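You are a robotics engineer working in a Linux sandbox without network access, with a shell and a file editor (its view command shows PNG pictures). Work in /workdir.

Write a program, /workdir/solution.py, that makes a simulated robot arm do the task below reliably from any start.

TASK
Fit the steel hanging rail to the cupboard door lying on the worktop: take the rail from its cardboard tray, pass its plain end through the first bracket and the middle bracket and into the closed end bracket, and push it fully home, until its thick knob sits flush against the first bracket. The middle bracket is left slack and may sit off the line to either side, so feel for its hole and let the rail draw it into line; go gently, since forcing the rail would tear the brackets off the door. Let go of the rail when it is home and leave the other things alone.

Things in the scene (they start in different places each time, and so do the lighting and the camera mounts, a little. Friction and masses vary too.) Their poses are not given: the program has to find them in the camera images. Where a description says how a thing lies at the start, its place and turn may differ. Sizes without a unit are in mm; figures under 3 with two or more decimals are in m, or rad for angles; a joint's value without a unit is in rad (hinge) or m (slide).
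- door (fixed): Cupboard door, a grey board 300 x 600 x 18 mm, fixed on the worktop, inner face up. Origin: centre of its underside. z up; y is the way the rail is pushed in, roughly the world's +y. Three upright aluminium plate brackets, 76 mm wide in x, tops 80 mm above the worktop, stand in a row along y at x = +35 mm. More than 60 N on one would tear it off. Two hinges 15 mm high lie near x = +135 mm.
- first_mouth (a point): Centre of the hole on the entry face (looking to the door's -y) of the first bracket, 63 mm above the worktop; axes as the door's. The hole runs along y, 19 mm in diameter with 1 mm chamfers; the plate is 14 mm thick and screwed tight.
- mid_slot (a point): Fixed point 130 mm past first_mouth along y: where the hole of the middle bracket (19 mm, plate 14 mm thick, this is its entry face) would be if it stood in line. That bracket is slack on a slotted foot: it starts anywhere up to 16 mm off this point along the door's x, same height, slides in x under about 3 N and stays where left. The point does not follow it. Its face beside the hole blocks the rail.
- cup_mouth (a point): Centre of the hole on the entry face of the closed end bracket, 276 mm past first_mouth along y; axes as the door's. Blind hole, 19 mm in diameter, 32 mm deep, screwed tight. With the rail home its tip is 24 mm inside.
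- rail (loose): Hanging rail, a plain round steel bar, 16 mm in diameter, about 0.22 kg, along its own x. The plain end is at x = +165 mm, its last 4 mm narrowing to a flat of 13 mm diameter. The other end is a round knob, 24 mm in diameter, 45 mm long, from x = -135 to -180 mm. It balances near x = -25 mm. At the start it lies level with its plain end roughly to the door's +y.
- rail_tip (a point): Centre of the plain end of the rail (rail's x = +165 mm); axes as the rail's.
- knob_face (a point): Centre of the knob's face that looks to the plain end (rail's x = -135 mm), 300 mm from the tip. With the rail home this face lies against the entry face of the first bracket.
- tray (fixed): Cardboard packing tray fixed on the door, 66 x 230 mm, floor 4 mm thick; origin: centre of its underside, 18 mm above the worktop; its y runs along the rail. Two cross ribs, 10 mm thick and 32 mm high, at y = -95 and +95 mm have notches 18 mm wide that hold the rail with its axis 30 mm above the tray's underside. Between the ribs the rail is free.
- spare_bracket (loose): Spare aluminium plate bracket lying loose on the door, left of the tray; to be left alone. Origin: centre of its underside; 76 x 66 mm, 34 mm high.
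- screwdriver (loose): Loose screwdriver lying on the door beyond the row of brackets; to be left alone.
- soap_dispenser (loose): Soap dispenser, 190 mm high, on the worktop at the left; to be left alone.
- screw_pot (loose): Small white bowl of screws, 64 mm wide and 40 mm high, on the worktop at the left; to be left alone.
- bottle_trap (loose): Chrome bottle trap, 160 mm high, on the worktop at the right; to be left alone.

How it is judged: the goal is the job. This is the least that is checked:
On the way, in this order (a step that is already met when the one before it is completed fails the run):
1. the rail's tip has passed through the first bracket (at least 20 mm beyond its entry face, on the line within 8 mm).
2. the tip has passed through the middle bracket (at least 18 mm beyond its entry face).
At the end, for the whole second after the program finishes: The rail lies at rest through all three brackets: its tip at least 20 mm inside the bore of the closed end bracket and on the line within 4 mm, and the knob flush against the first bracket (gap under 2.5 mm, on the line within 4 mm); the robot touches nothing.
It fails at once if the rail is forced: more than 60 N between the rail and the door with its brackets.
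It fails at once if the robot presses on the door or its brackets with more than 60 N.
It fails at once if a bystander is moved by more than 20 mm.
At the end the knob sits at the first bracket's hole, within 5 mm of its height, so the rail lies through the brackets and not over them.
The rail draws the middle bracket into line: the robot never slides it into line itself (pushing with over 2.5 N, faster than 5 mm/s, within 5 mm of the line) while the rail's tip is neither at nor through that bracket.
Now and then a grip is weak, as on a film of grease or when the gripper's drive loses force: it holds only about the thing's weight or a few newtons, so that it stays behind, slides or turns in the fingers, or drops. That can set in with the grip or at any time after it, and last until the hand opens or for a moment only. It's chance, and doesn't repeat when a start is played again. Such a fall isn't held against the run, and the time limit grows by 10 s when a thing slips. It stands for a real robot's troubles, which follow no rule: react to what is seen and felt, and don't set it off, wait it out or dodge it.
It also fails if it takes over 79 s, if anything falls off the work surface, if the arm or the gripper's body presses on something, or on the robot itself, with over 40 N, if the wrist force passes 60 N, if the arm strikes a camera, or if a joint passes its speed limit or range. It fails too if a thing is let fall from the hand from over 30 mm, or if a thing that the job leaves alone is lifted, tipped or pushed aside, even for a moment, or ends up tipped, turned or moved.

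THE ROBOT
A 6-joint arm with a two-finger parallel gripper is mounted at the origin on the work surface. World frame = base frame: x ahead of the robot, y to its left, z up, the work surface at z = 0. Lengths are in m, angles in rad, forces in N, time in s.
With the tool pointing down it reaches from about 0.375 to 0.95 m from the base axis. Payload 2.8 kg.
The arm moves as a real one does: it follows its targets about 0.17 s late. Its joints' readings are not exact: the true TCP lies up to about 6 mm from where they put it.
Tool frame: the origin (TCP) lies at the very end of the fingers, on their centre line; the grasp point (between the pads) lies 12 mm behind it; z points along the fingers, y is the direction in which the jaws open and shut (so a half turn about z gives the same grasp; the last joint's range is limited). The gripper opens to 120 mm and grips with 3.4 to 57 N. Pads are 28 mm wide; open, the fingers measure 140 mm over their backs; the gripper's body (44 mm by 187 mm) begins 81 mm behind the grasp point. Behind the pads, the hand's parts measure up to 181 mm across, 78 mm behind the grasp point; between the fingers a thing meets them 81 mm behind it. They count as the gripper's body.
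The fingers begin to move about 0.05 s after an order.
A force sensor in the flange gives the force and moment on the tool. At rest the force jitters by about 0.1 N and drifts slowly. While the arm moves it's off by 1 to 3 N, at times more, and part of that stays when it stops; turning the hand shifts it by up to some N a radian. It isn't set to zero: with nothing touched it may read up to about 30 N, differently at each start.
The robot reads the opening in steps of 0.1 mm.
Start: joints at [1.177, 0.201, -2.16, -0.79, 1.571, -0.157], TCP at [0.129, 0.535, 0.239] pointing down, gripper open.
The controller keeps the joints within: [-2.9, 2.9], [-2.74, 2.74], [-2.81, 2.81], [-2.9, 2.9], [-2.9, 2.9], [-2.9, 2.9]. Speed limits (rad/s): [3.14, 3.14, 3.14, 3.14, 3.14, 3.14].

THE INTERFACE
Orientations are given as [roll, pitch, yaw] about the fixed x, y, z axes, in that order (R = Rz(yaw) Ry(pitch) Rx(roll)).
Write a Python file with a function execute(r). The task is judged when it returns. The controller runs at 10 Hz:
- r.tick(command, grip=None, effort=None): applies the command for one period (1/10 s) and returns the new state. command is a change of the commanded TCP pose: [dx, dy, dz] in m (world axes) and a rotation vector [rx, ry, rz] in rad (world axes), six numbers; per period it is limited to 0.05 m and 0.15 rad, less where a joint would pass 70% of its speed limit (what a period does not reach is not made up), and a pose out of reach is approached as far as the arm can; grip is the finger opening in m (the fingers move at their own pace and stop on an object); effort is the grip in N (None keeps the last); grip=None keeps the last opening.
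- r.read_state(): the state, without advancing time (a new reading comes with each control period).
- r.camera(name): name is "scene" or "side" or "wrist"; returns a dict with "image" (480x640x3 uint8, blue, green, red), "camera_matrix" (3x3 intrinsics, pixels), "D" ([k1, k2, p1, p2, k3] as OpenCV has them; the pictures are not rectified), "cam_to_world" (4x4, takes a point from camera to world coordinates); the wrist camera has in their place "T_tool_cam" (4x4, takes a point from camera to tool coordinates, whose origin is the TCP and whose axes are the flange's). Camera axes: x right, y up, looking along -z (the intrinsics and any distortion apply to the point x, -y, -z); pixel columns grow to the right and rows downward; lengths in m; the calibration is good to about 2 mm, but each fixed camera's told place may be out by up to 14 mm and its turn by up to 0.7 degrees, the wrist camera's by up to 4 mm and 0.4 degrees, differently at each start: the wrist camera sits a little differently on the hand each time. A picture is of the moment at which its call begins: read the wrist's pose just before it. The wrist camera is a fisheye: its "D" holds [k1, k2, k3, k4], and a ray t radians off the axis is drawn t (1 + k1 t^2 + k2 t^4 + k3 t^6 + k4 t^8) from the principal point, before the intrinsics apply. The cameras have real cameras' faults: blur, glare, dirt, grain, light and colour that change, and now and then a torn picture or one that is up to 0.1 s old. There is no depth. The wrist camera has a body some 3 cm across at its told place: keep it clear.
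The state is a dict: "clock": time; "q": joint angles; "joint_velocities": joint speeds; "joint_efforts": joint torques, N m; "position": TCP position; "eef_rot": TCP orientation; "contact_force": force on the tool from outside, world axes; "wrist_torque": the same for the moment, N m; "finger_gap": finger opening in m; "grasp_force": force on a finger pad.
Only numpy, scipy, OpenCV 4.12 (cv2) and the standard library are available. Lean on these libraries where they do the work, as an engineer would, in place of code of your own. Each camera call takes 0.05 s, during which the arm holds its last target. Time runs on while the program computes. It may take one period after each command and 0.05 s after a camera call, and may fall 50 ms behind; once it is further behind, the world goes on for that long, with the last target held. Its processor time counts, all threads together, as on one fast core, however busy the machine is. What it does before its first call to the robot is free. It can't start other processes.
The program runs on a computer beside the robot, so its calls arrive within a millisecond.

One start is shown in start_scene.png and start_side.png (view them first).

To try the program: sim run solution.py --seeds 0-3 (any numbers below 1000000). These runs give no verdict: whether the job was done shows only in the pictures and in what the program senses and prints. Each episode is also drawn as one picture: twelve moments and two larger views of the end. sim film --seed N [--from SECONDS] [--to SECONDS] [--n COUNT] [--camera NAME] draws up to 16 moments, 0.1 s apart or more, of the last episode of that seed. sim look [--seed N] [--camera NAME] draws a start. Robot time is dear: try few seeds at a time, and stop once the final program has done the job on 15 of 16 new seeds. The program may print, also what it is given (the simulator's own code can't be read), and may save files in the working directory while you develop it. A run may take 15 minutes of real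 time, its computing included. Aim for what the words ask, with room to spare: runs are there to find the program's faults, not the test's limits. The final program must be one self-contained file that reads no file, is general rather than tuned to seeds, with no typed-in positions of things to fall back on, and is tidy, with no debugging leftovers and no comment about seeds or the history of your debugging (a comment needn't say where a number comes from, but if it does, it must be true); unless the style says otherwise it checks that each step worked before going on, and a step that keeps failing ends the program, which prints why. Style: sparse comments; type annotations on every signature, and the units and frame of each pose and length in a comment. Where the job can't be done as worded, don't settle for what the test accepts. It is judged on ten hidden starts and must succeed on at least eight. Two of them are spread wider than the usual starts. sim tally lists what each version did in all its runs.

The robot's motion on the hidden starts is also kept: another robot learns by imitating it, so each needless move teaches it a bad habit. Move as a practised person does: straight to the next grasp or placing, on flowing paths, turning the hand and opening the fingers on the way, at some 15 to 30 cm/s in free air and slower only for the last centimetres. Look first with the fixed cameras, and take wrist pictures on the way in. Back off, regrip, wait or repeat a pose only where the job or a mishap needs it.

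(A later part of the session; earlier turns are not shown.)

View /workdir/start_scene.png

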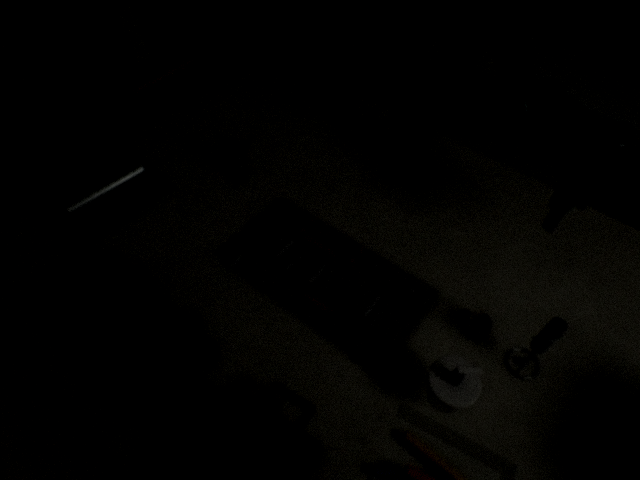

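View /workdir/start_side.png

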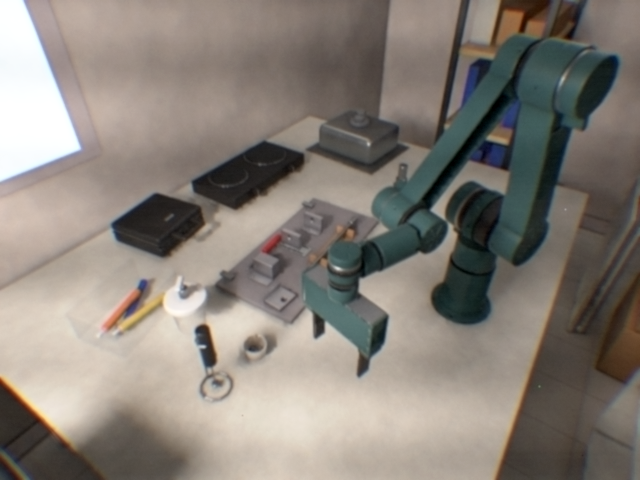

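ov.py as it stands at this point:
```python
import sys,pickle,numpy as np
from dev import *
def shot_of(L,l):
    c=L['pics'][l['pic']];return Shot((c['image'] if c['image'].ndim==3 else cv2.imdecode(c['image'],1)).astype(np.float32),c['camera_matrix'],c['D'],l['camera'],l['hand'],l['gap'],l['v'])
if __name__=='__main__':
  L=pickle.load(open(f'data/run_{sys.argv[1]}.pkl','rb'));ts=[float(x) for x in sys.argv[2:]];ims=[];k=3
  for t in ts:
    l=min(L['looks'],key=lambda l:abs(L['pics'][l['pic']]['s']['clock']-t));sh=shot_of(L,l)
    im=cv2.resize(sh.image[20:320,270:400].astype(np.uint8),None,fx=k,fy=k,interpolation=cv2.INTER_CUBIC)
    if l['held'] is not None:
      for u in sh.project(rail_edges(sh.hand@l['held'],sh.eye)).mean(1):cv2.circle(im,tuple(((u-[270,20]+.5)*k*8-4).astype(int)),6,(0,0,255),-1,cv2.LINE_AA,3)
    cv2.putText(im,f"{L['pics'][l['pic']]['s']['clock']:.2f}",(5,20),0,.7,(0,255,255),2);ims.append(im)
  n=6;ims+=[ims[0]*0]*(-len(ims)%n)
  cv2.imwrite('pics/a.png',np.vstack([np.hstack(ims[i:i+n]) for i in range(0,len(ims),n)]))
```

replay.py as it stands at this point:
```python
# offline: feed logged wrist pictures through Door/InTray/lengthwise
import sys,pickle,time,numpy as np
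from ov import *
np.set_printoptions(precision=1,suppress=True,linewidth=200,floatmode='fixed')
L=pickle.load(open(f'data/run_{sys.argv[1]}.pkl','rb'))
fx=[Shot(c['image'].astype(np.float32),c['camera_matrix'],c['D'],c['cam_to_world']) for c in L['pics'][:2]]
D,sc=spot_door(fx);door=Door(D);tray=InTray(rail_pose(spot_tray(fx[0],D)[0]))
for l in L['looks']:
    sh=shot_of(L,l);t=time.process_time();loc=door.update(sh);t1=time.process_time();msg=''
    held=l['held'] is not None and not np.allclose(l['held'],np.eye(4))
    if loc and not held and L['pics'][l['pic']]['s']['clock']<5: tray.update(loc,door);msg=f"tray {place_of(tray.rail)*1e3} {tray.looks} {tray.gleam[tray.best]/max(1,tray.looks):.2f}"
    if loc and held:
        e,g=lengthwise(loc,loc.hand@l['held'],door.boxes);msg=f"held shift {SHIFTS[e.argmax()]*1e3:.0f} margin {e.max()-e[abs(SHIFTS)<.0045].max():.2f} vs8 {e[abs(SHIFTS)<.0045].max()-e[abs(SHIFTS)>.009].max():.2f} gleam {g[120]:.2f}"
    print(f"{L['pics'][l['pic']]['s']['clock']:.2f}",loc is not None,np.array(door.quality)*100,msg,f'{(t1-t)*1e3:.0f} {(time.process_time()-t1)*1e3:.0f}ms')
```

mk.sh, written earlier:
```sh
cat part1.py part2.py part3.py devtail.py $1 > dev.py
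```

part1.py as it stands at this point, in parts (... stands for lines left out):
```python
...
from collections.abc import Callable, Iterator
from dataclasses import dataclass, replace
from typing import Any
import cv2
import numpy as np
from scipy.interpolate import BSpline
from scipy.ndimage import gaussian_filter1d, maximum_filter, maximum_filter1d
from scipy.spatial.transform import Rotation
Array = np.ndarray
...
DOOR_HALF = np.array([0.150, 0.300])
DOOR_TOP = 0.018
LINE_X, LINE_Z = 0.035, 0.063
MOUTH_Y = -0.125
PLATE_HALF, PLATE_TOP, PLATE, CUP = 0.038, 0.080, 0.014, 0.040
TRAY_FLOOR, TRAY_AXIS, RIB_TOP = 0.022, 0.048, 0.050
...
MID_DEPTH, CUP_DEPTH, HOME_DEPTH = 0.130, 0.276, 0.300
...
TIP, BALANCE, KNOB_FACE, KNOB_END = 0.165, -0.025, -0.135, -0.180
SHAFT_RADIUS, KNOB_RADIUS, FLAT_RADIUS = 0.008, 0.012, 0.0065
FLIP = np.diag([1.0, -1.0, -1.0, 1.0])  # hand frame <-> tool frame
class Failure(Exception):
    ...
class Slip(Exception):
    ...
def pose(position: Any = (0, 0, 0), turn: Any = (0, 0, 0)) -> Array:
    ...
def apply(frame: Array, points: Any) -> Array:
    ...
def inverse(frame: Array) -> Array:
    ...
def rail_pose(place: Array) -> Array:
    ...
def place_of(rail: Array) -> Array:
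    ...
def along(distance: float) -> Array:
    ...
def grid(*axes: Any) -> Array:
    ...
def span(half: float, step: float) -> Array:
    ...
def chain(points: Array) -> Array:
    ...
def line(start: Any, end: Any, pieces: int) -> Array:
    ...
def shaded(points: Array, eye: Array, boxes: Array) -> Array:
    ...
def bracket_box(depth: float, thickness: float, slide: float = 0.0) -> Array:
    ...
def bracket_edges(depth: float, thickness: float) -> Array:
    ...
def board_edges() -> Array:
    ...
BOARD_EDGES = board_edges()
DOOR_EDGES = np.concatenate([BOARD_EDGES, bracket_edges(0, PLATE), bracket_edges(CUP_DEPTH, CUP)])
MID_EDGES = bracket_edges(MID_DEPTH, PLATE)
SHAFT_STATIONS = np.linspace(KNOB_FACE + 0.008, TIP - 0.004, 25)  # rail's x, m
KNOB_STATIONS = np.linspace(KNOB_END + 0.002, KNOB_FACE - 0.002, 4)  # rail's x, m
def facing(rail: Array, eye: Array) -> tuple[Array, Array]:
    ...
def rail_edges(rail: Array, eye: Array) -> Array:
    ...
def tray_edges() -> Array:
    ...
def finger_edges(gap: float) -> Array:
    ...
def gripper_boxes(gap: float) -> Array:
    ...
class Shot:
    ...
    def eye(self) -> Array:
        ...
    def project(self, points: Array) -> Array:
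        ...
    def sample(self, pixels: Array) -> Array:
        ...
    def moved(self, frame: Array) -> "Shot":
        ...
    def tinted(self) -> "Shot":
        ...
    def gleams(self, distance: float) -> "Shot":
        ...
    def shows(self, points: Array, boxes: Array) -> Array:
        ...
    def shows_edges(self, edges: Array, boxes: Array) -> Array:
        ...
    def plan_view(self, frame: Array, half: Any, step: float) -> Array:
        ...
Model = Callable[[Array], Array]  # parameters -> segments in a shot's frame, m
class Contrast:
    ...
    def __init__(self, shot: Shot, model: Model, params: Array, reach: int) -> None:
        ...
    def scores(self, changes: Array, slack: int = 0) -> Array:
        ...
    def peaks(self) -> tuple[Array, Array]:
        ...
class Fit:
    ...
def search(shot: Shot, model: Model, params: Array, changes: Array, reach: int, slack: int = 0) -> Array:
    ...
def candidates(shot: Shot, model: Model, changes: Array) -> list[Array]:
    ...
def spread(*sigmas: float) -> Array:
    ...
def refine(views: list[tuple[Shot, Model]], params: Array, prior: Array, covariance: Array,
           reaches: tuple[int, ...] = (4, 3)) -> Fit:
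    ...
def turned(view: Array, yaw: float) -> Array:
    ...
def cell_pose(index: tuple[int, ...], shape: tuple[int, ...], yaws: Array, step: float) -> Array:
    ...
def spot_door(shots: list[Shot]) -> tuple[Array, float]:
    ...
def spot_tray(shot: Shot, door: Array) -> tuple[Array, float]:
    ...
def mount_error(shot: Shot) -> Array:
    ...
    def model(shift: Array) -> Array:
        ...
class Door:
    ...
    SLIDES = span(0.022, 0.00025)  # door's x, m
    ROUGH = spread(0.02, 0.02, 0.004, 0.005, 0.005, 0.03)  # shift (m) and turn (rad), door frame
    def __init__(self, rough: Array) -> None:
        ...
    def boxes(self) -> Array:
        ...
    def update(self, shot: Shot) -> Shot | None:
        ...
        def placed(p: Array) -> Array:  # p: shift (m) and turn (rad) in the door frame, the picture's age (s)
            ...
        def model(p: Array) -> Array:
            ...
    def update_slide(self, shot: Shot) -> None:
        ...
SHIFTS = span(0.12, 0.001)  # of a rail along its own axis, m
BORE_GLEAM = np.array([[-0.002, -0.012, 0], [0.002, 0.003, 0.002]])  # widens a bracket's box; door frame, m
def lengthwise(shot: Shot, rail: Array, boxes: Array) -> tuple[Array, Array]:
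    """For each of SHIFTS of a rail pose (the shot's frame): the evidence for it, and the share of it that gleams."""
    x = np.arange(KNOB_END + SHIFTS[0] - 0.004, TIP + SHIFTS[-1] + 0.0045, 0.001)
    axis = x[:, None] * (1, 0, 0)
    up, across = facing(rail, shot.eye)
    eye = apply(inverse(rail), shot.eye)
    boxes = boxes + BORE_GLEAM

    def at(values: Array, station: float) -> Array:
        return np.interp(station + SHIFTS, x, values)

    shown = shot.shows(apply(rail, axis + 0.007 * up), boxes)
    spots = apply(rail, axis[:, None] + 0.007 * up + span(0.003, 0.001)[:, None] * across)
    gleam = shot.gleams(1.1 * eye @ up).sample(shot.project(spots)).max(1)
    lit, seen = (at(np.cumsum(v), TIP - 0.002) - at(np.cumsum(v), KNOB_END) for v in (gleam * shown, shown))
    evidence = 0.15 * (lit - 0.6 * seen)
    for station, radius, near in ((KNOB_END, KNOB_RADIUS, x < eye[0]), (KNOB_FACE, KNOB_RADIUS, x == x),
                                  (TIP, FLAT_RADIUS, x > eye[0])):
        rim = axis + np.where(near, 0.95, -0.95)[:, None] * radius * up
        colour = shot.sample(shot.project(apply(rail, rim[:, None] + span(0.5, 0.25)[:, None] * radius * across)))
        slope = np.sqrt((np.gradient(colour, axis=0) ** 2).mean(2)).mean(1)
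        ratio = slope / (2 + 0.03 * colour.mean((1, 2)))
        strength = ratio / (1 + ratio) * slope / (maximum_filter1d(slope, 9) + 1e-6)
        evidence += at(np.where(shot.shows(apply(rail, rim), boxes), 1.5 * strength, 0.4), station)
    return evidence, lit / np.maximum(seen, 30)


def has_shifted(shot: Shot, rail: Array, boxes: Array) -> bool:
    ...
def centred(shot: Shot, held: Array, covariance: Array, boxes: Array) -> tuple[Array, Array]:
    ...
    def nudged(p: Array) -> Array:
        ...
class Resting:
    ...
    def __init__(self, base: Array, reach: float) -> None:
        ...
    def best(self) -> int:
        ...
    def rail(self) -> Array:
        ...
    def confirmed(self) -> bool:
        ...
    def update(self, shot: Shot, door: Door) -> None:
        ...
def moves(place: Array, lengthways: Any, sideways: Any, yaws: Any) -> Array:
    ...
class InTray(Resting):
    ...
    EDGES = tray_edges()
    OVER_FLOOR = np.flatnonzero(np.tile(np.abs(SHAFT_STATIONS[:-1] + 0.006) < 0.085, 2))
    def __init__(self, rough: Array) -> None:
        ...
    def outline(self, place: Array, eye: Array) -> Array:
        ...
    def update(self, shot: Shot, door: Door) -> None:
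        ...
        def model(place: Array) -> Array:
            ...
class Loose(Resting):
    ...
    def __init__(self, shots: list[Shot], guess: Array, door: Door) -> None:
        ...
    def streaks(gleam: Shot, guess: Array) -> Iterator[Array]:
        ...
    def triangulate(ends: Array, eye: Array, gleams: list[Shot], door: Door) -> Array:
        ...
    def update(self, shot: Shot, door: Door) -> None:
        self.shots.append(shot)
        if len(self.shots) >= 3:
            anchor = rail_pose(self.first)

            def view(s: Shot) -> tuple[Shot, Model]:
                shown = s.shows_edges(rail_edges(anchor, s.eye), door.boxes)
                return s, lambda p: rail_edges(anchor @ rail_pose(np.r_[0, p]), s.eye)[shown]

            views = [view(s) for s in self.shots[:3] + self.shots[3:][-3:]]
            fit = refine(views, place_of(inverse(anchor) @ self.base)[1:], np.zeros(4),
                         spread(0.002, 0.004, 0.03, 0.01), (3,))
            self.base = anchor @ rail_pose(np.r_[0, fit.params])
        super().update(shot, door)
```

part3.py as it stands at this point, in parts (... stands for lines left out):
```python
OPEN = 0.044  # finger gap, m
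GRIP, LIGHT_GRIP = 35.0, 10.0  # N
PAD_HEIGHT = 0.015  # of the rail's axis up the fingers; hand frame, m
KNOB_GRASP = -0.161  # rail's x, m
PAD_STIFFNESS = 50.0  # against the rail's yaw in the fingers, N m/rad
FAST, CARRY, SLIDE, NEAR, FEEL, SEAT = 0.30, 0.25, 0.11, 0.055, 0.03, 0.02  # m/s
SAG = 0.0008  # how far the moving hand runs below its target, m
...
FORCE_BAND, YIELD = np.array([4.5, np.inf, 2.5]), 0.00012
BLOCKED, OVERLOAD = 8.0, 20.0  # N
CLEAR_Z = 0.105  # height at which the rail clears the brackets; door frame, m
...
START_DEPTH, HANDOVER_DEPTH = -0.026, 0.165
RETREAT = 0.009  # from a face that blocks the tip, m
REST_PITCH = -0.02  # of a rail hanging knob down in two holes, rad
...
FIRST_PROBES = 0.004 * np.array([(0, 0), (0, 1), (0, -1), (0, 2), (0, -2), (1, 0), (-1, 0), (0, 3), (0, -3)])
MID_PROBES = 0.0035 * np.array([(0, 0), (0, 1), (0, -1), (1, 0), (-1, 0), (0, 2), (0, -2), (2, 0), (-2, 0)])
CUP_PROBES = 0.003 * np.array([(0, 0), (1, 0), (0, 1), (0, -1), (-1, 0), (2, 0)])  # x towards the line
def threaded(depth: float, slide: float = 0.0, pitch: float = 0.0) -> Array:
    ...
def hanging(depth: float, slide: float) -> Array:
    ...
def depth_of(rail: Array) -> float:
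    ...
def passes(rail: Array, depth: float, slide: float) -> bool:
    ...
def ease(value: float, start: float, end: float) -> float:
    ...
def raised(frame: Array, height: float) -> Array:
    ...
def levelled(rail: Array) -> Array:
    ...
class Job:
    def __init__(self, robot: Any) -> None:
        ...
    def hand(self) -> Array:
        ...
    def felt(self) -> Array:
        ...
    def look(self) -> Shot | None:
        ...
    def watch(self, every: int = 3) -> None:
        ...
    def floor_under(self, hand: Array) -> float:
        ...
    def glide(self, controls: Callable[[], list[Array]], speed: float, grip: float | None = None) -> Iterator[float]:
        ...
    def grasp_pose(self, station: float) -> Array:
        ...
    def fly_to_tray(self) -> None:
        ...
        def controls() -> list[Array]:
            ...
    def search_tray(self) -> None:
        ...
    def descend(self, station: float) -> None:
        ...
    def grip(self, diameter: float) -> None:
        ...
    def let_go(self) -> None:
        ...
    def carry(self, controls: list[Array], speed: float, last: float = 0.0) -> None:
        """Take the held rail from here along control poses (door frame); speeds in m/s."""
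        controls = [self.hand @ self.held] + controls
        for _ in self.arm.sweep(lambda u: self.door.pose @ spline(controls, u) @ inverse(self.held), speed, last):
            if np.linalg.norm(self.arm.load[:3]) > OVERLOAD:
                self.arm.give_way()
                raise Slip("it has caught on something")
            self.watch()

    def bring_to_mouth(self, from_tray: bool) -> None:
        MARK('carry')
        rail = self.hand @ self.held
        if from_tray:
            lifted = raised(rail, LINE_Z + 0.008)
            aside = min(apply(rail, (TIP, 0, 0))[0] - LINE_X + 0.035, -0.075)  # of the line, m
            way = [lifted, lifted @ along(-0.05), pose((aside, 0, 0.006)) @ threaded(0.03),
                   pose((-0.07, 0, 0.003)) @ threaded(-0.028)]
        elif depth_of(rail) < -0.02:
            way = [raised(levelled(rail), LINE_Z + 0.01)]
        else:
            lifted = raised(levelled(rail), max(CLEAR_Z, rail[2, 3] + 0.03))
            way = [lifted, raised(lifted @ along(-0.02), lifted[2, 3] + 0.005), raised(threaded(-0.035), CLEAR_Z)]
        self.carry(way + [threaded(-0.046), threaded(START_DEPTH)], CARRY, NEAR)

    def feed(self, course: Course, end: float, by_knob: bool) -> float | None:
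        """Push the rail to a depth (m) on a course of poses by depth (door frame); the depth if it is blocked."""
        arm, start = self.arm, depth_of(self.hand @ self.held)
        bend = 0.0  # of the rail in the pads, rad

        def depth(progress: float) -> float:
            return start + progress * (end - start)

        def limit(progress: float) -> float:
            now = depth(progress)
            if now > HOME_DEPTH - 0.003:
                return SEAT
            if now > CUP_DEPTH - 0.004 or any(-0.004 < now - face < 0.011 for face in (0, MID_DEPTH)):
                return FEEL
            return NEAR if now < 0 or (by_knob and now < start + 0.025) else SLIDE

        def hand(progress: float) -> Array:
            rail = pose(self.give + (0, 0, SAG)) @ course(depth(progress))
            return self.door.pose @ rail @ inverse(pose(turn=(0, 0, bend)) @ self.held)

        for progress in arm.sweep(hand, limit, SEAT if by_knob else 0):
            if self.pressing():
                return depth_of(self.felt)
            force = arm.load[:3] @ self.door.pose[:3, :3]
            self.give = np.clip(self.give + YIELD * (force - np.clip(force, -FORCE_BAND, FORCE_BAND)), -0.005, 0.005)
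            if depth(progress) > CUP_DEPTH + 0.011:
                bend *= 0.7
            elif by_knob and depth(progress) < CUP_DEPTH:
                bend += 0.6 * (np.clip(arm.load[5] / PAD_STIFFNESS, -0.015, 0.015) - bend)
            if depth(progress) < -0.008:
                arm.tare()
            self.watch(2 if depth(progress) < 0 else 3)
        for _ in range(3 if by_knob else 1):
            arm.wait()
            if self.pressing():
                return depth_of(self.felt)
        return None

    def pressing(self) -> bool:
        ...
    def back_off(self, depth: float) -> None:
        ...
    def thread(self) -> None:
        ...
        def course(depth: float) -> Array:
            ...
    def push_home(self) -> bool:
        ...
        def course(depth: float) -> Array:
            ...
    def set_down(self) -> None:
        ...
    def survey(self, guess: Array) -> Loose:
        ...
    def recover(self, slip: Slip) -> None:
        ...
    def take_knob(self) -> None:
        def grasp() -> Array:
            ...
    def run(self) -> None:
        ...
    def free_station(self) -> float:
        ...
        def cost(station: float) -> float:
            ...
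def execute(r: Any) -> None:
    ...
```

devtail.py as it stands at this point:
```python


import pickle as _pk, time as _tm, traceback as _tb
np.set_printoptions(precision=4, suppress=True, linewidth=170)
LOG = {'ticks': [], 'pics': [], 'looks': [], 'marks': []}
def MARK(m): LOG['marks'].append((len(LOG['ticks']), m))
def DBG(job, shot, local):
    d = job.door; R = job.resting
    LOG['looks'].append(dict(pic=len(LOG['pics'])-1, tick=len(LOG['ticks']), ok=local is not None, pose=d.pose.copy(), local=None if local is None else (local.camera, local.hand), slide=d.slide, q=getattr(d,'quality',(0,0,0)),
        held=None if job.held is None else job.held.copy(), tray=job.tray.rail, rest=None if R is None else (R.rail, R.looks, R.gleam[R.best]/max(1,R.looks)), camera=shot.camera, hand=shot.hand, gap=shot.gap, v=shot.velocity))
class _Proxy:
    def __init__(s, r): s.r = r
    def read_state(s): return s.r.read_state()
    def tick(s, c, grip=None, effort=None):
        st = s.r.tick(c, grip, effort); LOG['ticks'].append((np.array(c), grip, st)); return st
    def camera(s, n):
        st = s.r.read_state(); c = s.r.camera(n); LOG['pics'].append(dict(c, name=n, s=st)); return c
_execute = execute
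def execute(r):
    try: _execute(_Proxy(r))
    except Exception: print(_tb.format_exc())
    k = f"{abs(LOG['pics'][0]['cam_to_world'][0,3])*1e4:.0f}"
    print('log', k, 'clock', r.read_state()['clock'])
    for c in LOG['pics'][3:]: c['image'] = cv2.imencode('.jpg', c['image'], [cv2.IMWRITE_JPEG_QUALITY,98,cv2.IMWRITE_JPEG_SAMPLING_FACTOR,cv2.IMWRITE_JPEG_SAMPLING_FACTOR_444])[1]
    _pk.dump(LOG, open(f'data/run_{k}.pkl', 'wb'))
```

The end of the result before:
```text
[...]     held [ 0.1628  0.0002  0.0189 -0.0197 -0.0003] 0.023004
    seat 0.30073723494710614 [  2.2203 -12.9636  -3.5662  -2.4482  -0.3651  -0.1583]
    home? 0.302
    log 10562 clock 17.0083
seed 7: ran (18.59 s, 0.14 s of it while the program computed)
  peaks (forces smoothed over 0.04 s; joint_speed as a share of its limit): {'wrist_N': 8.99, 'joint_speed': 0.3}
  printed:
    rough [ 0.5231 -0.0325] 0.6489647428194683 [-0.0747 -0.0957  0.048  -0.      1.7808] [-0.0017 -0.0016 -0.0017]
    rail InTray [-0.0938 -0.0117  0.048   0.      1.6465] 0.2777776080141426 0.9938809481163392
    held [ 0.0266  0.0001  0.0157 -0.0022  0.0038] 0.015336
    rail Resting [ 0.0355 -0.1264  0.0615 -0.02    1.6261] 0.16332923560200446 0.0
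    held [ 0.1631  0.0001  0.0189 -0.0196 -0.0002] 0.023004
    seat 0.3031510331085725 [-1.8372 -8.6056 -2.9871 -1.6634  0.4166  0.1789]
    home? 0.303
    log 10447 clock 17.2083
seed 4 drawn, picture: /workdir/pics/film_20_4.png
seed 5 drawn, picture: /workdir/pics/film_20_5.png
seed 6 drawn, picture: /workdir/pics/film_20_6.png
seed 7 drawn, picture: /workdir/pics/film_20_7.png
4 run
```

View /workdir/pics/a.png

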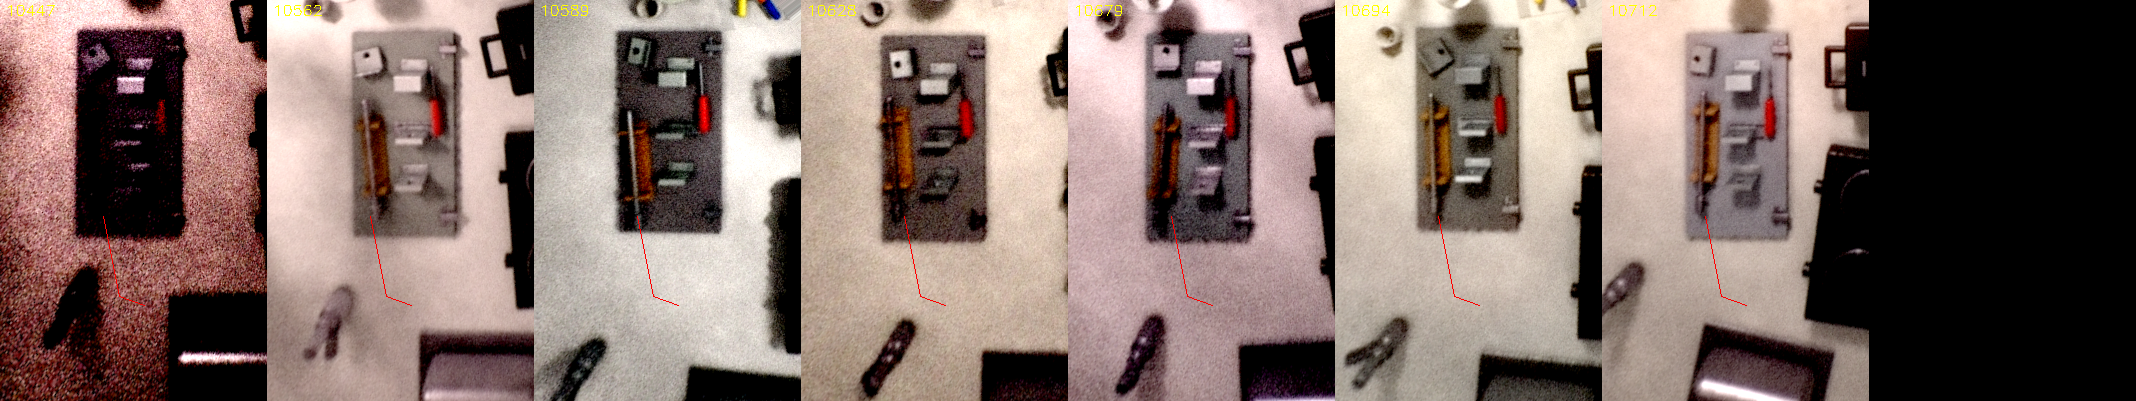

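```bash
cd /workdir; python3 show.py 10628 12.2 15.3 | cut -c1-190; python3 ov.py 10628 4 6.5 9 12.3 12.8 13.2 13.5 13.9 14.2 14.5 14.8 15; python3 replay.py 10628 | tail -32
```

View /workdir/pics/a.png

```text
== close
12.26 tip [ -0.2   3.2 -19.9] hand [  -6.7 -161.7  -19.9] tgt [  -6.7 -161.4  -19.6] pitch [0.0 0.2] F [0.4 0.4 0.5] M [ 3.2 -0.5 -3.5] gap 44.0 0.0
12.36 tip [ -0.2   3.1 -20.0] hand [  -6.7 -161.7  -20.0] tgt [  -6.7 -161.4  -19.6] pitch [-0.1  0.2] F [-0.1 -0.2  0.0] M [ 1.8  1.1 -5.3] gap 37.8 0.0
12.46 tip [ -0.3   3.2 -20.0] hand [  -6.7 -161.7  -20.1] tgt [  -6.7 -161.4  -19.6] pitch [-0.2  0.2] F [-0.0 -0.0  0.5] M [2.8 6.5 0.6] gap 23.0 35.0
12.56 tip [ -0.3   3.2 -20.0] hand [  -6.7 -161.7  -20.1] tgt [  -6.7 -161.4  -19.6] pitch [-0.1  0.2] F [-0.3  0.0  0.3] M [ 2.9 11.7  1.8] gap 23.0 35.0
      look True [79.0 85.0 -0.0] [538.3 -31.1  58.7] [ -1.8   7.1 -55.1] slide 6.500000000000001 rest (array([  34.7, -124.7,   61.6,  -20.0, 1531.3]), 5, 0.99)
== push
12.71 tip [ -0.3   1.7 -20.4] hand [  -6.8 -163.1  -20.4] tgt [  -7.4 -160.4  -19.1] pitch [-0.1  0.9] F [-0.8 -0.2  0.5] M [ 2.0 12.3  2.2] gap 23.0 35.0
12.81 tip [  0.1   1.7 -20.4] hand [  -6.8 -163.1  -20.4] tgt [  -7.3 -155.3  -17.7] pitch [-0.0  6.2] F [-0.9 -0.0  1.4] M [ 3.9 22.4 15.0] gap 23.0 35.0
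12.91 tip [  1.1   3.1 -21.0] hand [  -6.5 -161.7  -20.3] tgt [  -6.9 -150.3  -16.3] pitch [ 4.0 13.2] F [-1.6 -2.7  1.2] M [-34.4  46.9  39.1] gap 23.0 35.0
      look True [79.8 83.5  1.1] [538.3 -31.0  58.7] [ -1.9   7.3 -55.5] slide 6.500000000000001 rest None
13.06 tip [  8.1 175.7   0.2] hand [  -7.5 -152.6  -20.1] tgt [  -6.2 -145.3  -15.3] pitch [ 5.7 18.6] F [-0.3 -0.8  0.9] M [-5.2  9.0  8.8] gap 23.0 35.0
13.16 tip [  8.0 180.4  -0.1] hand [  -7.2 -148.0  -18.5] tgt [  -5.4 -140.1  -15.0] pitch [11.5 19.8] F [-0.8 -0.6 -0.9] M [-9.4 10.4  6.6] gap 23.0 35.0
13.26 tip [  7.6 185.6  -0.2] hand [  -6.4 -142.9  -17.2] tgt [  -4.3 -133.7  -15.0] pitch [15.9 19.8] F [-1.2 -0.8 -1.2] M [-13.2  12.7   7.4] gap 23.0 35.0
      look True [78.7 83.2  0.0] [538.3 -31.0  58.9] [ -2.4   7.3 -55.3] slide 6.25 rest None
13.41 tip [  6.9 193.5  -0.2] hand [  -4.9 -135.1  -16.5] tgt [  -2.6 -123.7  -15.1] pitch [17.8 19.5] F [-0.8 -1.1 -0.8] M [-15.1  11.4   0.2] gap 23.0 35.0
13.51 tip [  6.2 200.3  -0.0] hand [  -3.5 -128.4  -16.0] tgt [  -1.2 -113.2  -15.0] pitch [18.8 19.6] F [-0.4 -1.9 -0.7] M [-12.9   9.2  -6.5] gap 23.0 35.0
13.61 tip [  4.7 209.7   0.1] hand [  -1.9 -119.1  -15.7] tgt [  -0.2 -102.5  -15.0] pitch [19.4 19.7] F [-0.5 -0.7  0.2] M [-21.8  15.4 -19.3] gap 23.0 35.0
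      look True [71.4 82.4  0.0] [538.3 -31.0  58.8] [ -2.3   7.4 -54.6] slide 6.25 rest None
13.76 tip [  2.3 223.1   0.1] hand [  -0.6 -105.8  -15.3] tgt [ -0.1 -91.6 -14.9] pitch [20.6 19.8] F [ 0.8 -2.4 -0.5] M [-26.1   5.8 -35.6] gap 23.0 35.0
13.86 tip [  1.6 231.5   0.2] hand [ -0.1 -97.4 -15.2] tgt [ -0.0 -80.6 -14.9] pitch [20.6 19.8] F [ 0.1 -2.4 -0.3] M [-29.7   0.4 -38.3] gap 23.0 35.0
13.96 tip [  0.9 241.8   0.3] hand [  0.3 -87.1 -15.2] tgt [ -0.0 -69.7 -14.9] pitch [20.5 19.8] F [ 1.0 -1.4 -0.0] M [-25.1  -6.9 -46.7] gap 23.0 35.0
      look True [68.3 86.3 -0.4] [538.6 -31.1  58.7] [ -2.0   7.4 -54.5] slide 6.0 rest None
14.11 tip [ -0.3 255.9   0.6] hand [  0.4 -73.0 -14.9] tgt [ -0.2 -60.8 -14.8] pitch [20.5 20.1] F [ 1.1 -0.8 -0.8] M [-20.8 -32.8 -56.6] gap 23.0 35.0
14.21 tip [ -0.6 263.2   0.7] hand [  0.5 -65.7 -14.9] tgt [ -0.1 -55.7 -14.8] pitch [20.1 20.0] F [ 3.0 -0.3 -0.3] M [-16.7 -48.7 -56.7] gap 23.0 35.0
14.31 tip [ -1.1 269.3   0.8] hand [  0.7 -59.6 -14.8] tgt [ -0.1 -52.8 -14.9] pitch [20.1 19.9] F [ 3.8 -0.7 -1.3] M [-12.8 -61.1 -59.7] gap 23.0 35.0
      look True [69.1 86.2 -1.7] [538.6 -31.3  58.8] [ -2.1   7.4 -54.8] slide 5.0 rest None
14.46 tip [ -2.2 275.0   0.5] hand [  0.3 -53.9 -15.1] tgt [ -0.1 -49.6 -14.9] pitch [19.9 19.8] F [ 3.0 -1.4 -0.8] M [-18.0 -54.6 -58.9] gap 23.0 35.0
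      look True [64.7 86.3 -2.3] [538.6 -31.9  58.7] [ -2.1   7.7 -55.0] slide 3.75 rest None
== recover
== open
14.61 tip [ -4.7 278.9   0.3] hand [ -0.6 -49.9 -15.6] tgt [ -0.1 -49.0 -14.8] pitch [19.1 19.8] F [0.1 0.1 0.2] M [ 5.7  3.8 -4.6] gap 29.3 0.0
14.71 tip [ -4.5 279.6   0.3] hand [ -0.7 -49.3 -15.7] tgt [ -0.1 -49.0 -14.8] pitch [19.1 19.8] F [ 0.2 -0.6  0.8] M [-2.1  2.2 -2.5] gap 42.0 0.0
      look True [63.3 85.8 -0.8] [538.6 -32.7  58.7] [ -2.3   7.4 -55.0] slide 3.2500000000000004 rest None
      look True [59.6 86.0 -0.2] [538.5 -32.7  58.7] [ -2.4   7.2 -54.9] slide 3.2500000000000004 rest (array([  37.7,  -11.5,   61.7,   -0.0, 1545.1]), 1, 0.99)
14.91 tip [ -2.3 116.7 -18.9] hand [ -0.7 -48.3 -15.8] tgt [ -0.4 -48.0 -15.3] pitch [18.7 14.6] F [-0.2 -0.4  0.9] M [-1.8  7.8 -4.2] gap 44.0 0.0
15.01 tip [ -1.4 116.7 -18.8] hand [ -0.7 -48.3 -15.8] tgt [ -1.1 -47.6 -16.0] pitch [18.6  3.8] F [-0.3 -0.6  1.3] M [-5.3  8.2 -4.0] gap 44.0 0.0
15.11 tip [  0.5 118.6 -17.7] hand [ -0.4 -46.4 -15.9] tgt [ -1.4 -47.5 -16.3] pitch [10.8  0.0] F [-0.8 -0.3 -0.2] M [ 1.0  7.5 -4.3] gap 44.0 0.0
      look True [60.4 84.0 -0.1] [538.7 -32.8  58.8] [ -2.3   7.2 -55.6] slide 3.2500000000000004 rest (array([  37.7,  -11.5,   61.7,   -0.0, 1545.1]), 2, 0.99)
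== close
15.26 tip [  2.1 119.0 -16.8] hand [ -0.7 -46.0 -16.3] tgt [ -1.5 -47.4 -16.4] pitch [3.6 0.1] F [-1.0 -0.2  0.3] M [ 0.7  5.8 -6.2] gap 44.0 0.0
6.76 True [75.7 82.8  0.2] held shift -1 margin 0.00 vs8 1.41 gleam 1.00 4 6ms
7.01 True [72.7 82.1  0.1] held shift -1 margin 0.00 vs8 0.29 gleam 1.00 4 5ms
7.26 True [78.0 83.8 -0.7] held shift -1 margin 0.00 vs8 0.59 gleam 1.00 4 5ms
7.51 True [68.7 83.0 -0.6] held shift -4 margin 0.00 vs8 0.51 gleam 1.00 4 6ms
7.86 True [74.8 83.5 -1.4] held shift -14 margin 0.28 vs8 -0.28 gleam 1.00 4 5ms
8.21 True [80.1 82.5 -0.6] held shift -21 margin 0.00 vs8 0.00 gleam 1.00 4 5ms
8.56 True [72.5 81.0 -0.0] held shift -3 margin 0.00 vs8 0.67 gleam 1.00 4 5ms
8.91 True [68.0 79.4 -0.6] held shift 3 margin 0.00 vs8 0.15 gleam 1.00 4 5ms
9.26 True [72.3 86.1 -0.9] held shift 14 margin 0.08 vs8 -0.08 gleam 1.00 4 5ms
9.61 True [75.2 85.9 -2.5] held shift -7 margin 0.00 vs8 0.00 gleam 1.00 4 5ms
9.96 True [67.6 86.2 -2.4] held shift -17 margin 0.00 vs8 0.00 gleam 1.00 4 6ms
10.31 True [67.3 84.1 -0.4] held shift -32 margin 0.00 vs8 0.00 gleam 1.00 4 6ms
10.96 True [80.3 84.6  0.0]  4 0ms
11.31 True [68.0 85.4  0.4]  4 0ms
11.66 True [63.4 80.7  0.3]  4 0ms
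12.01 True [77.8 80.4 -0.9]  4 0ms
12.56 True [80.5 85.3 -0.0]  4 0ms
12.91 True [79.4 83.5  1.0] held shift 0 margin 0.00 vs8 1.71 gleam 1.00 4 5ms
13.26 True [80.4 83.2  0.0] held shift 0 margin 0.00 vs8 2.25 gleam 1.00 4 5ms
13.61 True [72.3 82.4  0.0] held shift 0 margin 0.00 vs8 2.11 gleam 0.98 4 6ms
13.96 True [70.5 86.3 -0.4] held shift -120 margin 0.24 vs8 -0.24 gleam 0.81 4 6ms
14.31 True [67.7 86.2 -1.7] held shift -120 margin 6.40 vs8 -6.40 gleam 0.62 4 6ms
14.46 True [64.9 86.3 -2.2] held shift -120 margin 6.14 vs8 -6.14 gleam 0.61 4 6ms
14.71 True [64.0 85.9 -0.8]  4 0ms
14.76 True [59.1 86.0 -0.3]  4 0ms
15.11 True [61.8 83.4 -0.3]  4 0ms
15.56 True [66.0 84.4 -0.1]  4 0ms
15.91 True [67.5 84.7 -0.1] held shift 0 margin 0.00 vs8 1.63 gleam 0.99 4 5ms
16.26 True [65.7 85.2 -0.1] held shift 0 margin 0.00 vs8 1.81 gleam 1.00 4 5ms
16.61 True [72.0 85.7 -0.1] held shift 0 margin 0.00 vs8 1.07 gleam 1.00 4 5ms
16.96 True [77.0 85.2 -0.3] held shift 0 margin 0.00 vs8 1.05 gleam 1.00 4 5ms
17.31 True [73.7 85.2 -0.3]  4 0ms
```

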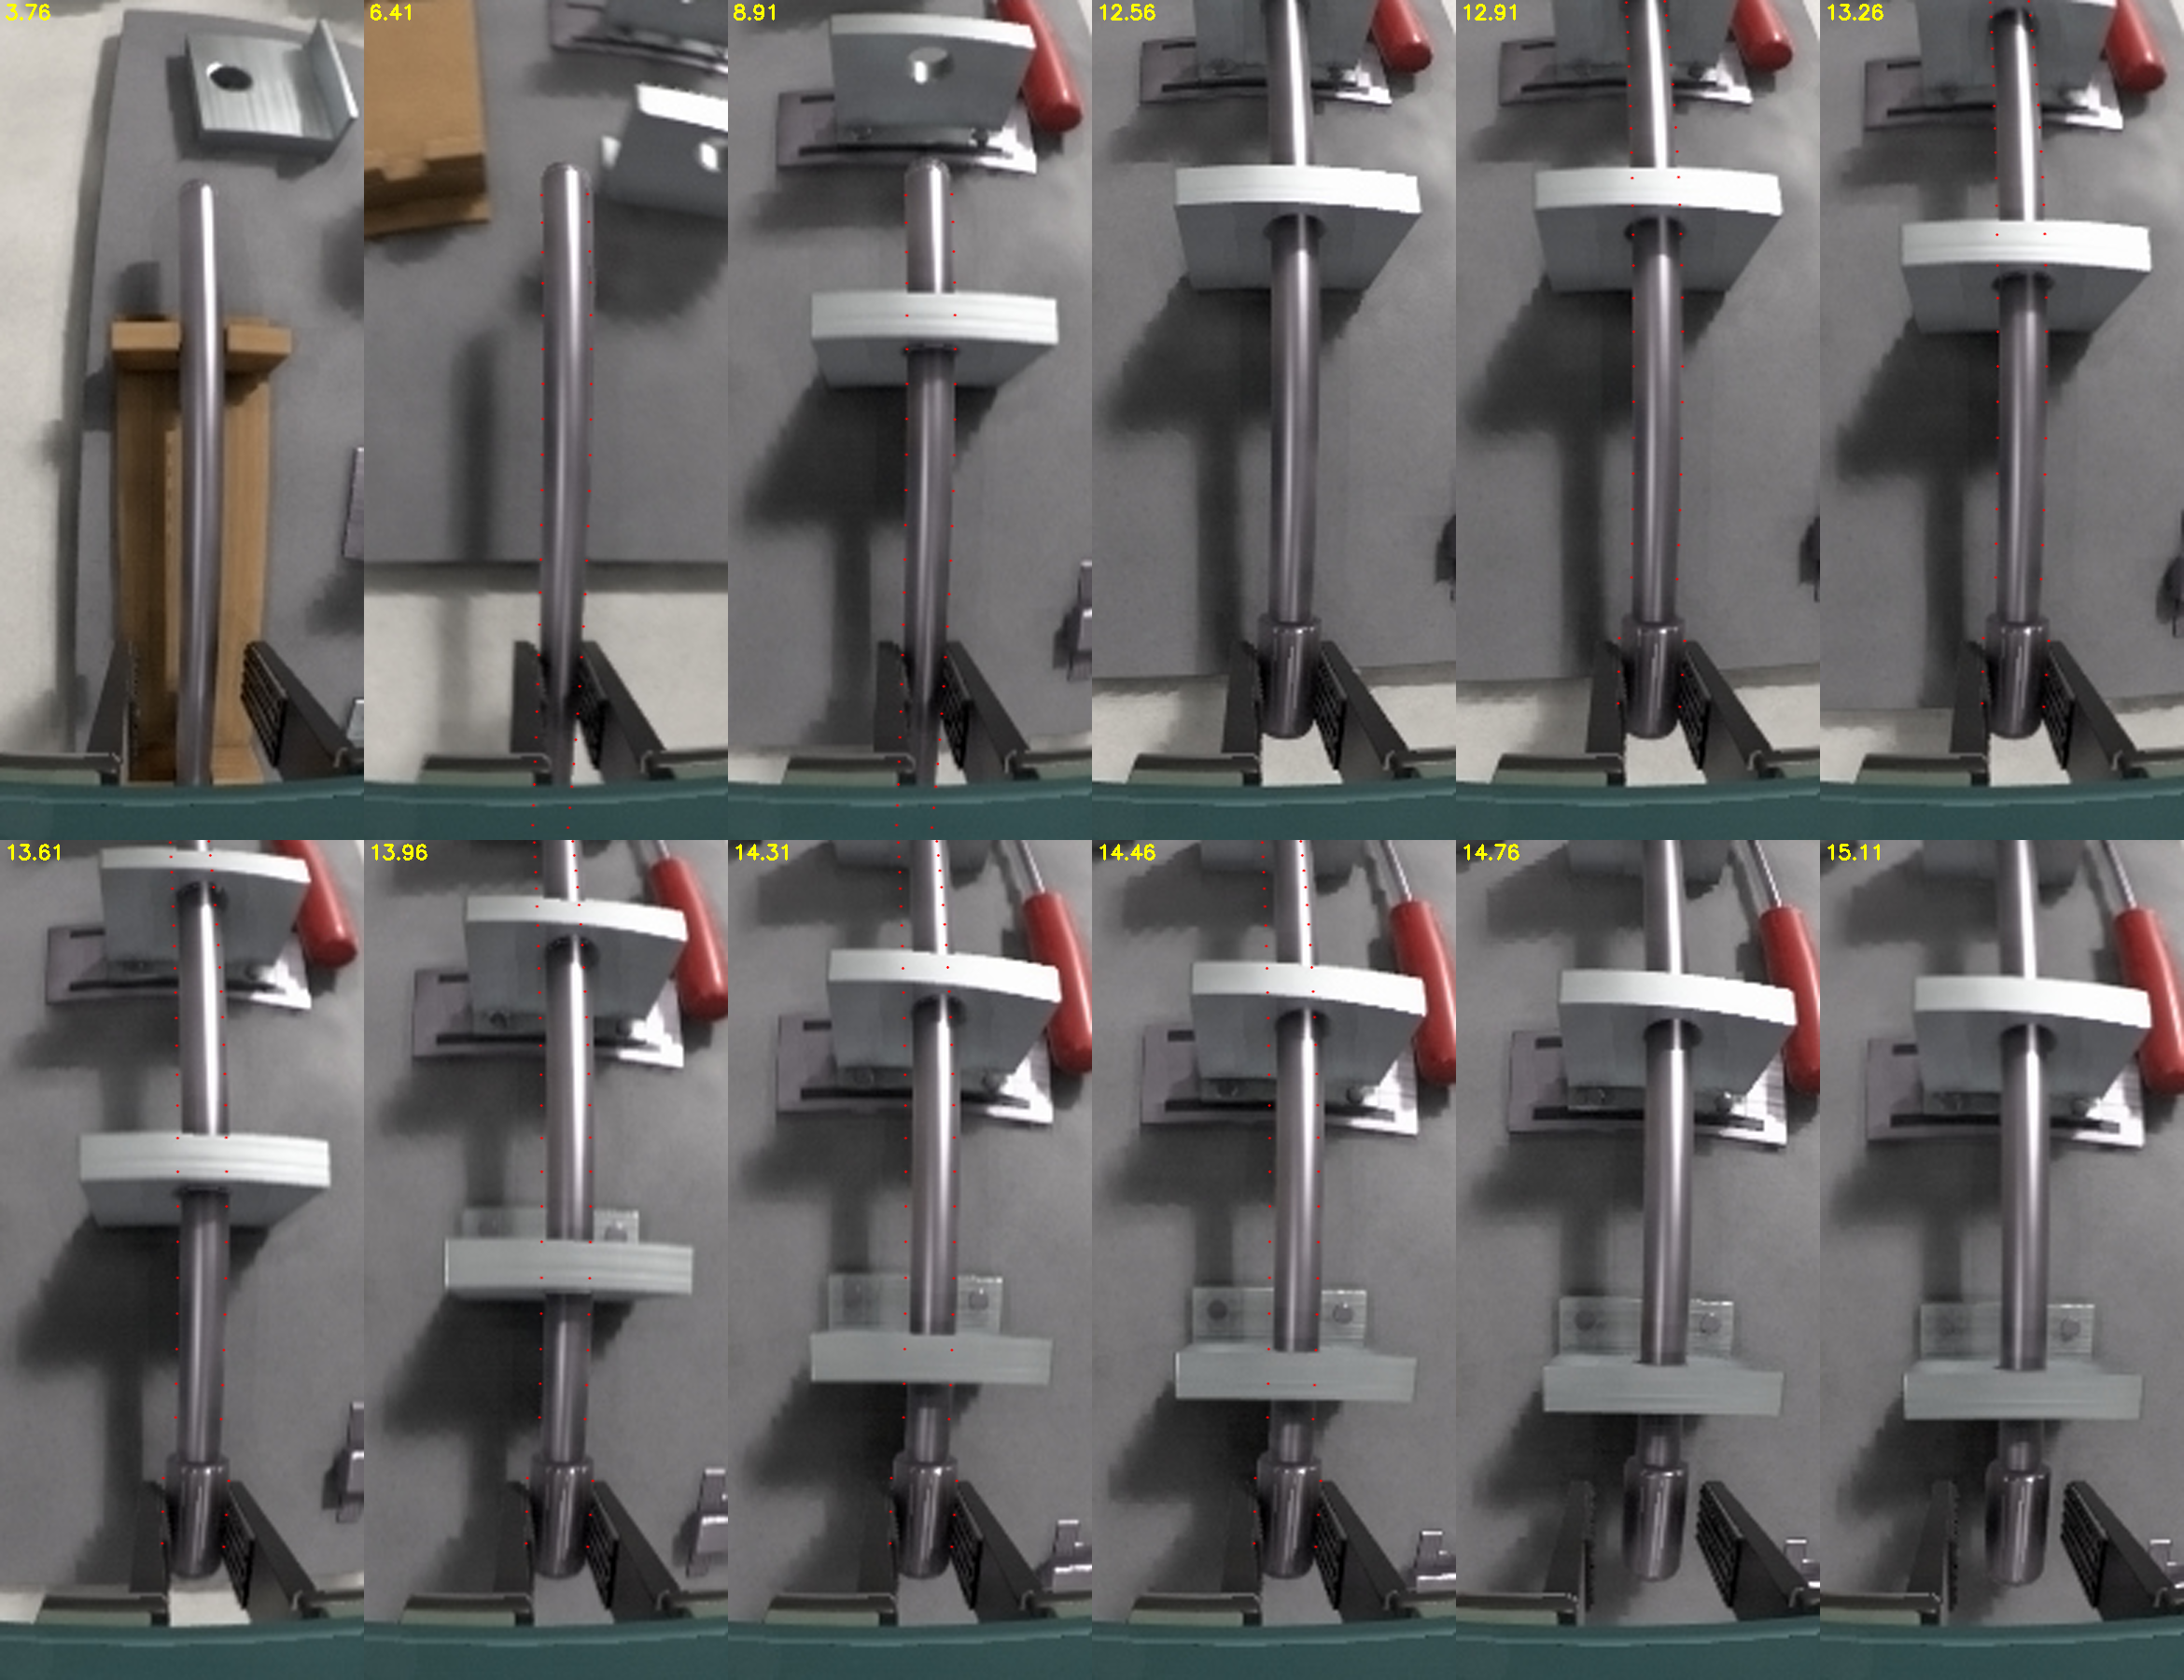

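```bash
cd /workdir; python3 - <<'E'
def rep(s,a,b):
    assert s.count(a)==1,(s.count(a),a);return s.replace(a,b)
s=open('part1.py').read()
s=rep(s,"spots = apply(rail, axis[:, None] + 0.007 * up + span(0.003, 0.001)[:, None] * across)","spots = apply(rail, axis[:, None] + 0.007 * up + span(0.006, 0.001)[:, None] * across)")
s=rep(s,"""            fit = refine(views, place_of(inverse(anchor) @ self.base)[1:], np.zeros(4),
                         spread(0.002, 0.004, 0.03, 0.01), (3,))
""","""            start = place_of(inverse(anchor) @ self.base)[1:]
            changes = grid(span(0.004, 0.001), span(0.008, 0.002), span(0.03, 0.015), span(0.01, 0.005))
            start = start + changes[sum(Contrast(*v, start, 8).scores(changes) for v in views).argmax()]
            fit = refine(views, start, start, spread(0.002, 0.004, 0.03, 0.01), (2,))
""")
open('part1.py','w').write(s)
s=open('part3.py').read()
a=s.index("            aside = min(");b=s.index("        elif depth_of(rail) < -0.02")
s=s[:a]+'''            # The tip backs out beside the brackets while the knob already swings on to their line.
            way = [lifted, lifted @ along(-0.05)] + [
                rail_pose(np.array([LINE_X - aside, MOUTH_Y + depth, LINE_Z + 0.006, 0, np.pi / 2 + 0.17])) @ along(-TIP)
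                for aside, depth in ((0.100, 0.05), (0.072, -0.03))]
'''+s[b:]
s=rep(s,"        bend = 0.0  # of the rail in the pads, rad\n","")
s=rep(s,"inverse(pose(turn=(0, 0, bend)) @ self.held)","inverse(self.held)")
s=rep(s,"""            if depth(progress) > CUP_DEPTH + 0.011:
                bend *= 0.7
            elif by_knob and depth(progress) < CUP_DEPTH:
                bend += 0.6 * (np.clip(arm.load[5] / PAD_STIFFNESS, -0.015, 0.015) - bend)
""","""            if by_knob and not 0 < depth(progress) - CUP_DEPTH < 0.011:
                bend = np.clip(arm.load[5] / PAD_STIFFNESS, -0.015, 0.015) * (depth(progress) < CUP_DEPTH)  # rad
                self.held = pose(turn=(0, 0, 0.5 * (bend - place_of(self.held)[4]))) @ self.held
""")
open('part3.py','w').write(s)
s=open('devtail.py').read()
s=rep(s,"""        st = s.r.tick(c, grip, effort); LOG""","""        f = FAULTS.get(KEY()); hide = False
        if grip is not None: s.grip = grip
        if f:
            m = [k for k, n in LOG['marks'] if n == f[0]]
            i = len(LOG['ticks']) - m[0] - f[1] if m else -1
            if 0 <= i < f[3] and s.grip == 0 and not s.over: grip = f[2]; hide = True
            elif i >= 0 and not s.over: grip = s.grip; s.over = True
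        st = s.r.tick(c, grip, effort)
        if hide: st = dict(st, finger_gap=s.gap, grasp_force=35.0)
        s.hide = hide; s.gap = st['finger_gap']
        LOG""")
s=rep(s,"def __init__(s, r): s.r = r","def __init__(s, r): s.r = r; s.over = s.hide = False")
s=rep(s,"def read_state(s): return s.r.read_state()","def read_state(s): return dict(s.r.read_state(), finger_gap=s.gap) if s.hide else s.r.read_state()")
s=rep(s,"_execute = execute","FAULTS = {}\ndef KEY(): return f\"{abs(LOG['pics'][0]['cam_to_world'][0,3])*1e4:.0f}\"\n_execute = execute")
open('devtail.py','w').write(s)
E
cat > f1.py <<'E'
FAULTS.update({'10526':('carry',7,.021,3),'10589':('carry',19,.021,3),'10694':('thread',14,.021,3),'10712':('carry',0,.0175,7)})
E
sh mk.sh f1.py; sim run dev.py --seeds 0-3
```

```text
seed 0: stopped at 9.53 s: the force at the wrist passed 60 N (9.53 s, 0.05 s of it while the program computed)
  peaks (forces smoothed over 0.04 s; joint_speed as a share of its limit): {'wrist_N': 61.67, 'joint_speed': 0.28}
  printed:
    rough [0.5471 0.1343] 0.4840017358462016 [-0.0802 -0.0264  0.048  -0.      1.6008] [ 0.0004  0.0005 -0.0022]
    rail InTray [-0.084   0.0032  0.048  -0.      1.6202] 0.29300177359258284 0.9943907911143753
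    held [ 0.0266  0.0001  0.015  -0.0015  0.004 ] 0.015336
    Taking the rail again: the fingers have lost it
    rail Resting [-0.0838  0.0009  0.048  -0.      1.6217] 0.29068156413371693 0.5375927992356131
    held [ 0.0349  0.0017 -0.0029 -0.002  -0.0068] 0.011928000000000001
    Taking the rail again: the fingers did not close on it
    rail Resting [-0.0799 -0.075   0.048  -0.      1.6217] 0.2147799971814372 0.8718513609871045
seed 1: stopped at 44.66 s: the force at the wrist passed 60 N (44.66 s, 1.38 s of it while the program computed)
  peaks (forces smoothed over 0.04 s; joint_speed as a share of its limit): {'wrist_N': 63.77, 'joint_speed': 0.29}
  printed:
    rough [0.5549 0.175 ] 0.8181382218996684 [-0.0596 -0.0853  0.048  -0.      1.5408] [-0.0002 -0.0034 -0.0014]
    rail InTray [-0.0901 -0.0911  0.048   0.      1.6545] 0.1982778478500158 0.9241931671874849
    held [ 0.0269 -0.0002  0.0167 -0.0046 -0.0004] 0.015336
    Taking the rail again: it has shifted in the fingers
    rail Loose [ 0.0319 -0.2567  0.0402 -0.1218  1.4889] 0.03156123604466543 0.5998530715429587
    held [ 0.0264  0.0004 -0.0002  0.0428  0.0114] 0.015336
    Taking the rail again: it has shifted in the fingers
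    rail Loose [ 0.0211 -0.2546  0.0258 -0.1159  1.3933] 0.03167200117114241 0.6816981598237222
    held [ 0.0773  0.0006 -0.0004  0.0346  0.0118] 0.015052000000000001
    Taking the rail again: it has shifted in the fingers
    rail Loose [-0.005  -0.3449  0.0229 -0.1953  1.2835] -0.06466185217813827 0.5821521097022923
    held [ 0.0265 -0.0008  0.0129 -0.003   0.0031] 0.015336
    blocked -0.013534309070479394 [ -1.0513 -13.8457   2.2418  -2.7083   0.1008   0.0588]
    Taking the rail again: it has shifted in the fingers
    rail Loose [ 0.0329 -0.2053  0.0392 -0.098   1.4958] 0.08346582196694563 0.6346512037478454
seed 2: ran (27.94 s, 0.49 s of it while the program computed)
  peaks (forces smoothed over 0.04 s; joint_speed as a share of its limit): {'wrist_N': 24.73, 'joint_speed': 0.36}
  printed:
    rough [0.5705 0.1606] 0.8357803026835124 [-0.0813 -0.047   0.048  -0.      1.6308] [ 0.0013 -0.0003 -0.0006]
    rail InTray [-0.0828 -0.0501  0.048  -0.      1.5978] 0.239808092145593 0.9960482332717415
    held [ 0.0263  0.0001  0.0162 -0.0027  0.0013] 0.015336
    Taking the rail again: it has caught on something
    rail Resting [-0.0828 -0.0515  0.048  -0.      1.5958] 0.23847500642790642 1.0
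    held [ 0.0256 -0.0004  0.0156 -0.0007 -0.0003] 0.015336
    Taking the rail again: the fingers have lost it
    rail Loose [ 0.0321 -0.1995  0.0475 -0.2043  1.5292] 0.08691345910008733 0.8417873249020015
    held [ 0.0257 -0.0005  0.0153  0.0023 -0.0011] 0.015336
    rail Resting [ 0.0343 -0.1271  0.0615 -0.02    1.4939] 0.16238987749218528 0.0
    held [ 0.1624  0.0001  0.0189 -0.0199 -0.0009] 0.023004
    seat 0.3015885754081902 [  2.1504 -12.348   -2.6397  -2.335   -0.4156  -0.0555]
    home? 0.303
    log 10694 clock 26.5333
seed 3: ran (64.02 s, 1.27 s of it while the program computed)
  peaks (forces smoothed over 0.04 s; joint_speed as a share of its limit): {'wrist_N': 19.26, 'joint_speed': 0.27}
  printed:
    rough [ 0.6592 -0.0045] 0.5593481163183849 [-0.0925  0.0116  0.048  -0.      1.5108] [-0.0019 -0.0006 -0.0022]
    rail InTray [-0.0846 -0.0257  0.048  -0.      1.5381] 0.2642337715730002 0.9989084625840526
    held [ 0.0257  0.      0.0168 -0.0021  0.0014] 0.015336
    Taking the rail again: the fingers have lost it
    rail Resting [-0.0844 -0.014   0.048  -0.      1.5386] 0.27592111165641775 1.0
    held [ 0.054   0.0088  0.     -0.0066 -0.0471] 0.024282
    Taking the rail again: the fingers did not close on it
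    rail Loose [-0.1262 -0.0063  0.0383  0.1286  1.8744] 0.2748230443358477 0.9947620322785685
    held [ 0.0255  0.0044  0.0014 -0.0183 -0.016 ] 0.015904
    blocked 0.12853733732084963 [  4.4147 -10.5644  -9.6849  -2.5604  -0.9859  -0.0055]
    blocked 0.13003760004558218 [  3.1839 -11.4666   2.9367  -2.092   -0.5604  -0.0906]
    blocked 0.12985821099233455 [  4.4495 -12.5905   4.2852  -2.2383  -0.7806  -0.1672]
    blocked 0.13044336418773816 [  5.1762 -11.3853   0.5247  -2.2471  -1.0501  -0.0485]
    blocked 0.12999285677825745 [ 2.3776 -9.9294  2.0784 -1.7285 -0.4525 -0.0678]
    blocked 0.12997810921002007 [  5.4389 -11.0491   2.4506  -2.164   -0.9587  -0.152 ]
    blocked 0.12994632235988143 [  3.7865 -11.8894   1.1645  -2.5433  -0.6058  -0.0883]
    blocked 0.1304220137204249 [ 5.8857 -9.7052  0.176  -2.088  -0.9891 -0.0225]
    blocked 0.1302446659048407 [ 2.2787 -9.512   1.83   -1.8449 -0.3732 -0.0515]
    blocked 0.12989347305587493 [  6.4227 -10.9421   1.2517  -2.0924  -1.1436  -0.0984]
    Taking the rail again: the tip does not find the middle hole
    rail Loose [ 0.0388 -0.2015  0.0473 -0.1984  1.6232] 0.0850012853499392 0.8392035000863878
    held [ 0.0258  0.0001  0.0139  0.0004 -0.0012] 0.015336
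    Taking the rail again: it has shifted in the fingers
    rail Loose [ 0.0365 -0.2029  0.0474 -0.1984  1.5904] 0.08384722299232666 0.8882504961337666
    held [ 0.0258 -0.0001  0.014   0.0024 -0.0009] 0.015336
    rail Resting [ 0.0358 -0.1268  0.0615 -0.02    1.6595] 0.1624758673994228 0.0
    held [ 0.162   0.      0.0191 -0.0196 -0.0003] 0.023004
    seat 0.301322697865686 [ 1.2486 -9.0942 -2.1603 -1.6053 -0.1704  0.1473]
    home? 0.302
    log 10712 clock 62.475
seed 0 drawn, picture: /workdir/pics/film_24_0.png
seed 1 drawn, picture: /workdir/pics/film_24_1.png
seed 2 drawn, picture: /workdir/pics/film_24_2.png
seed 3 drawn, picture: /workdir/pics/film_24_3.png
4 run
```

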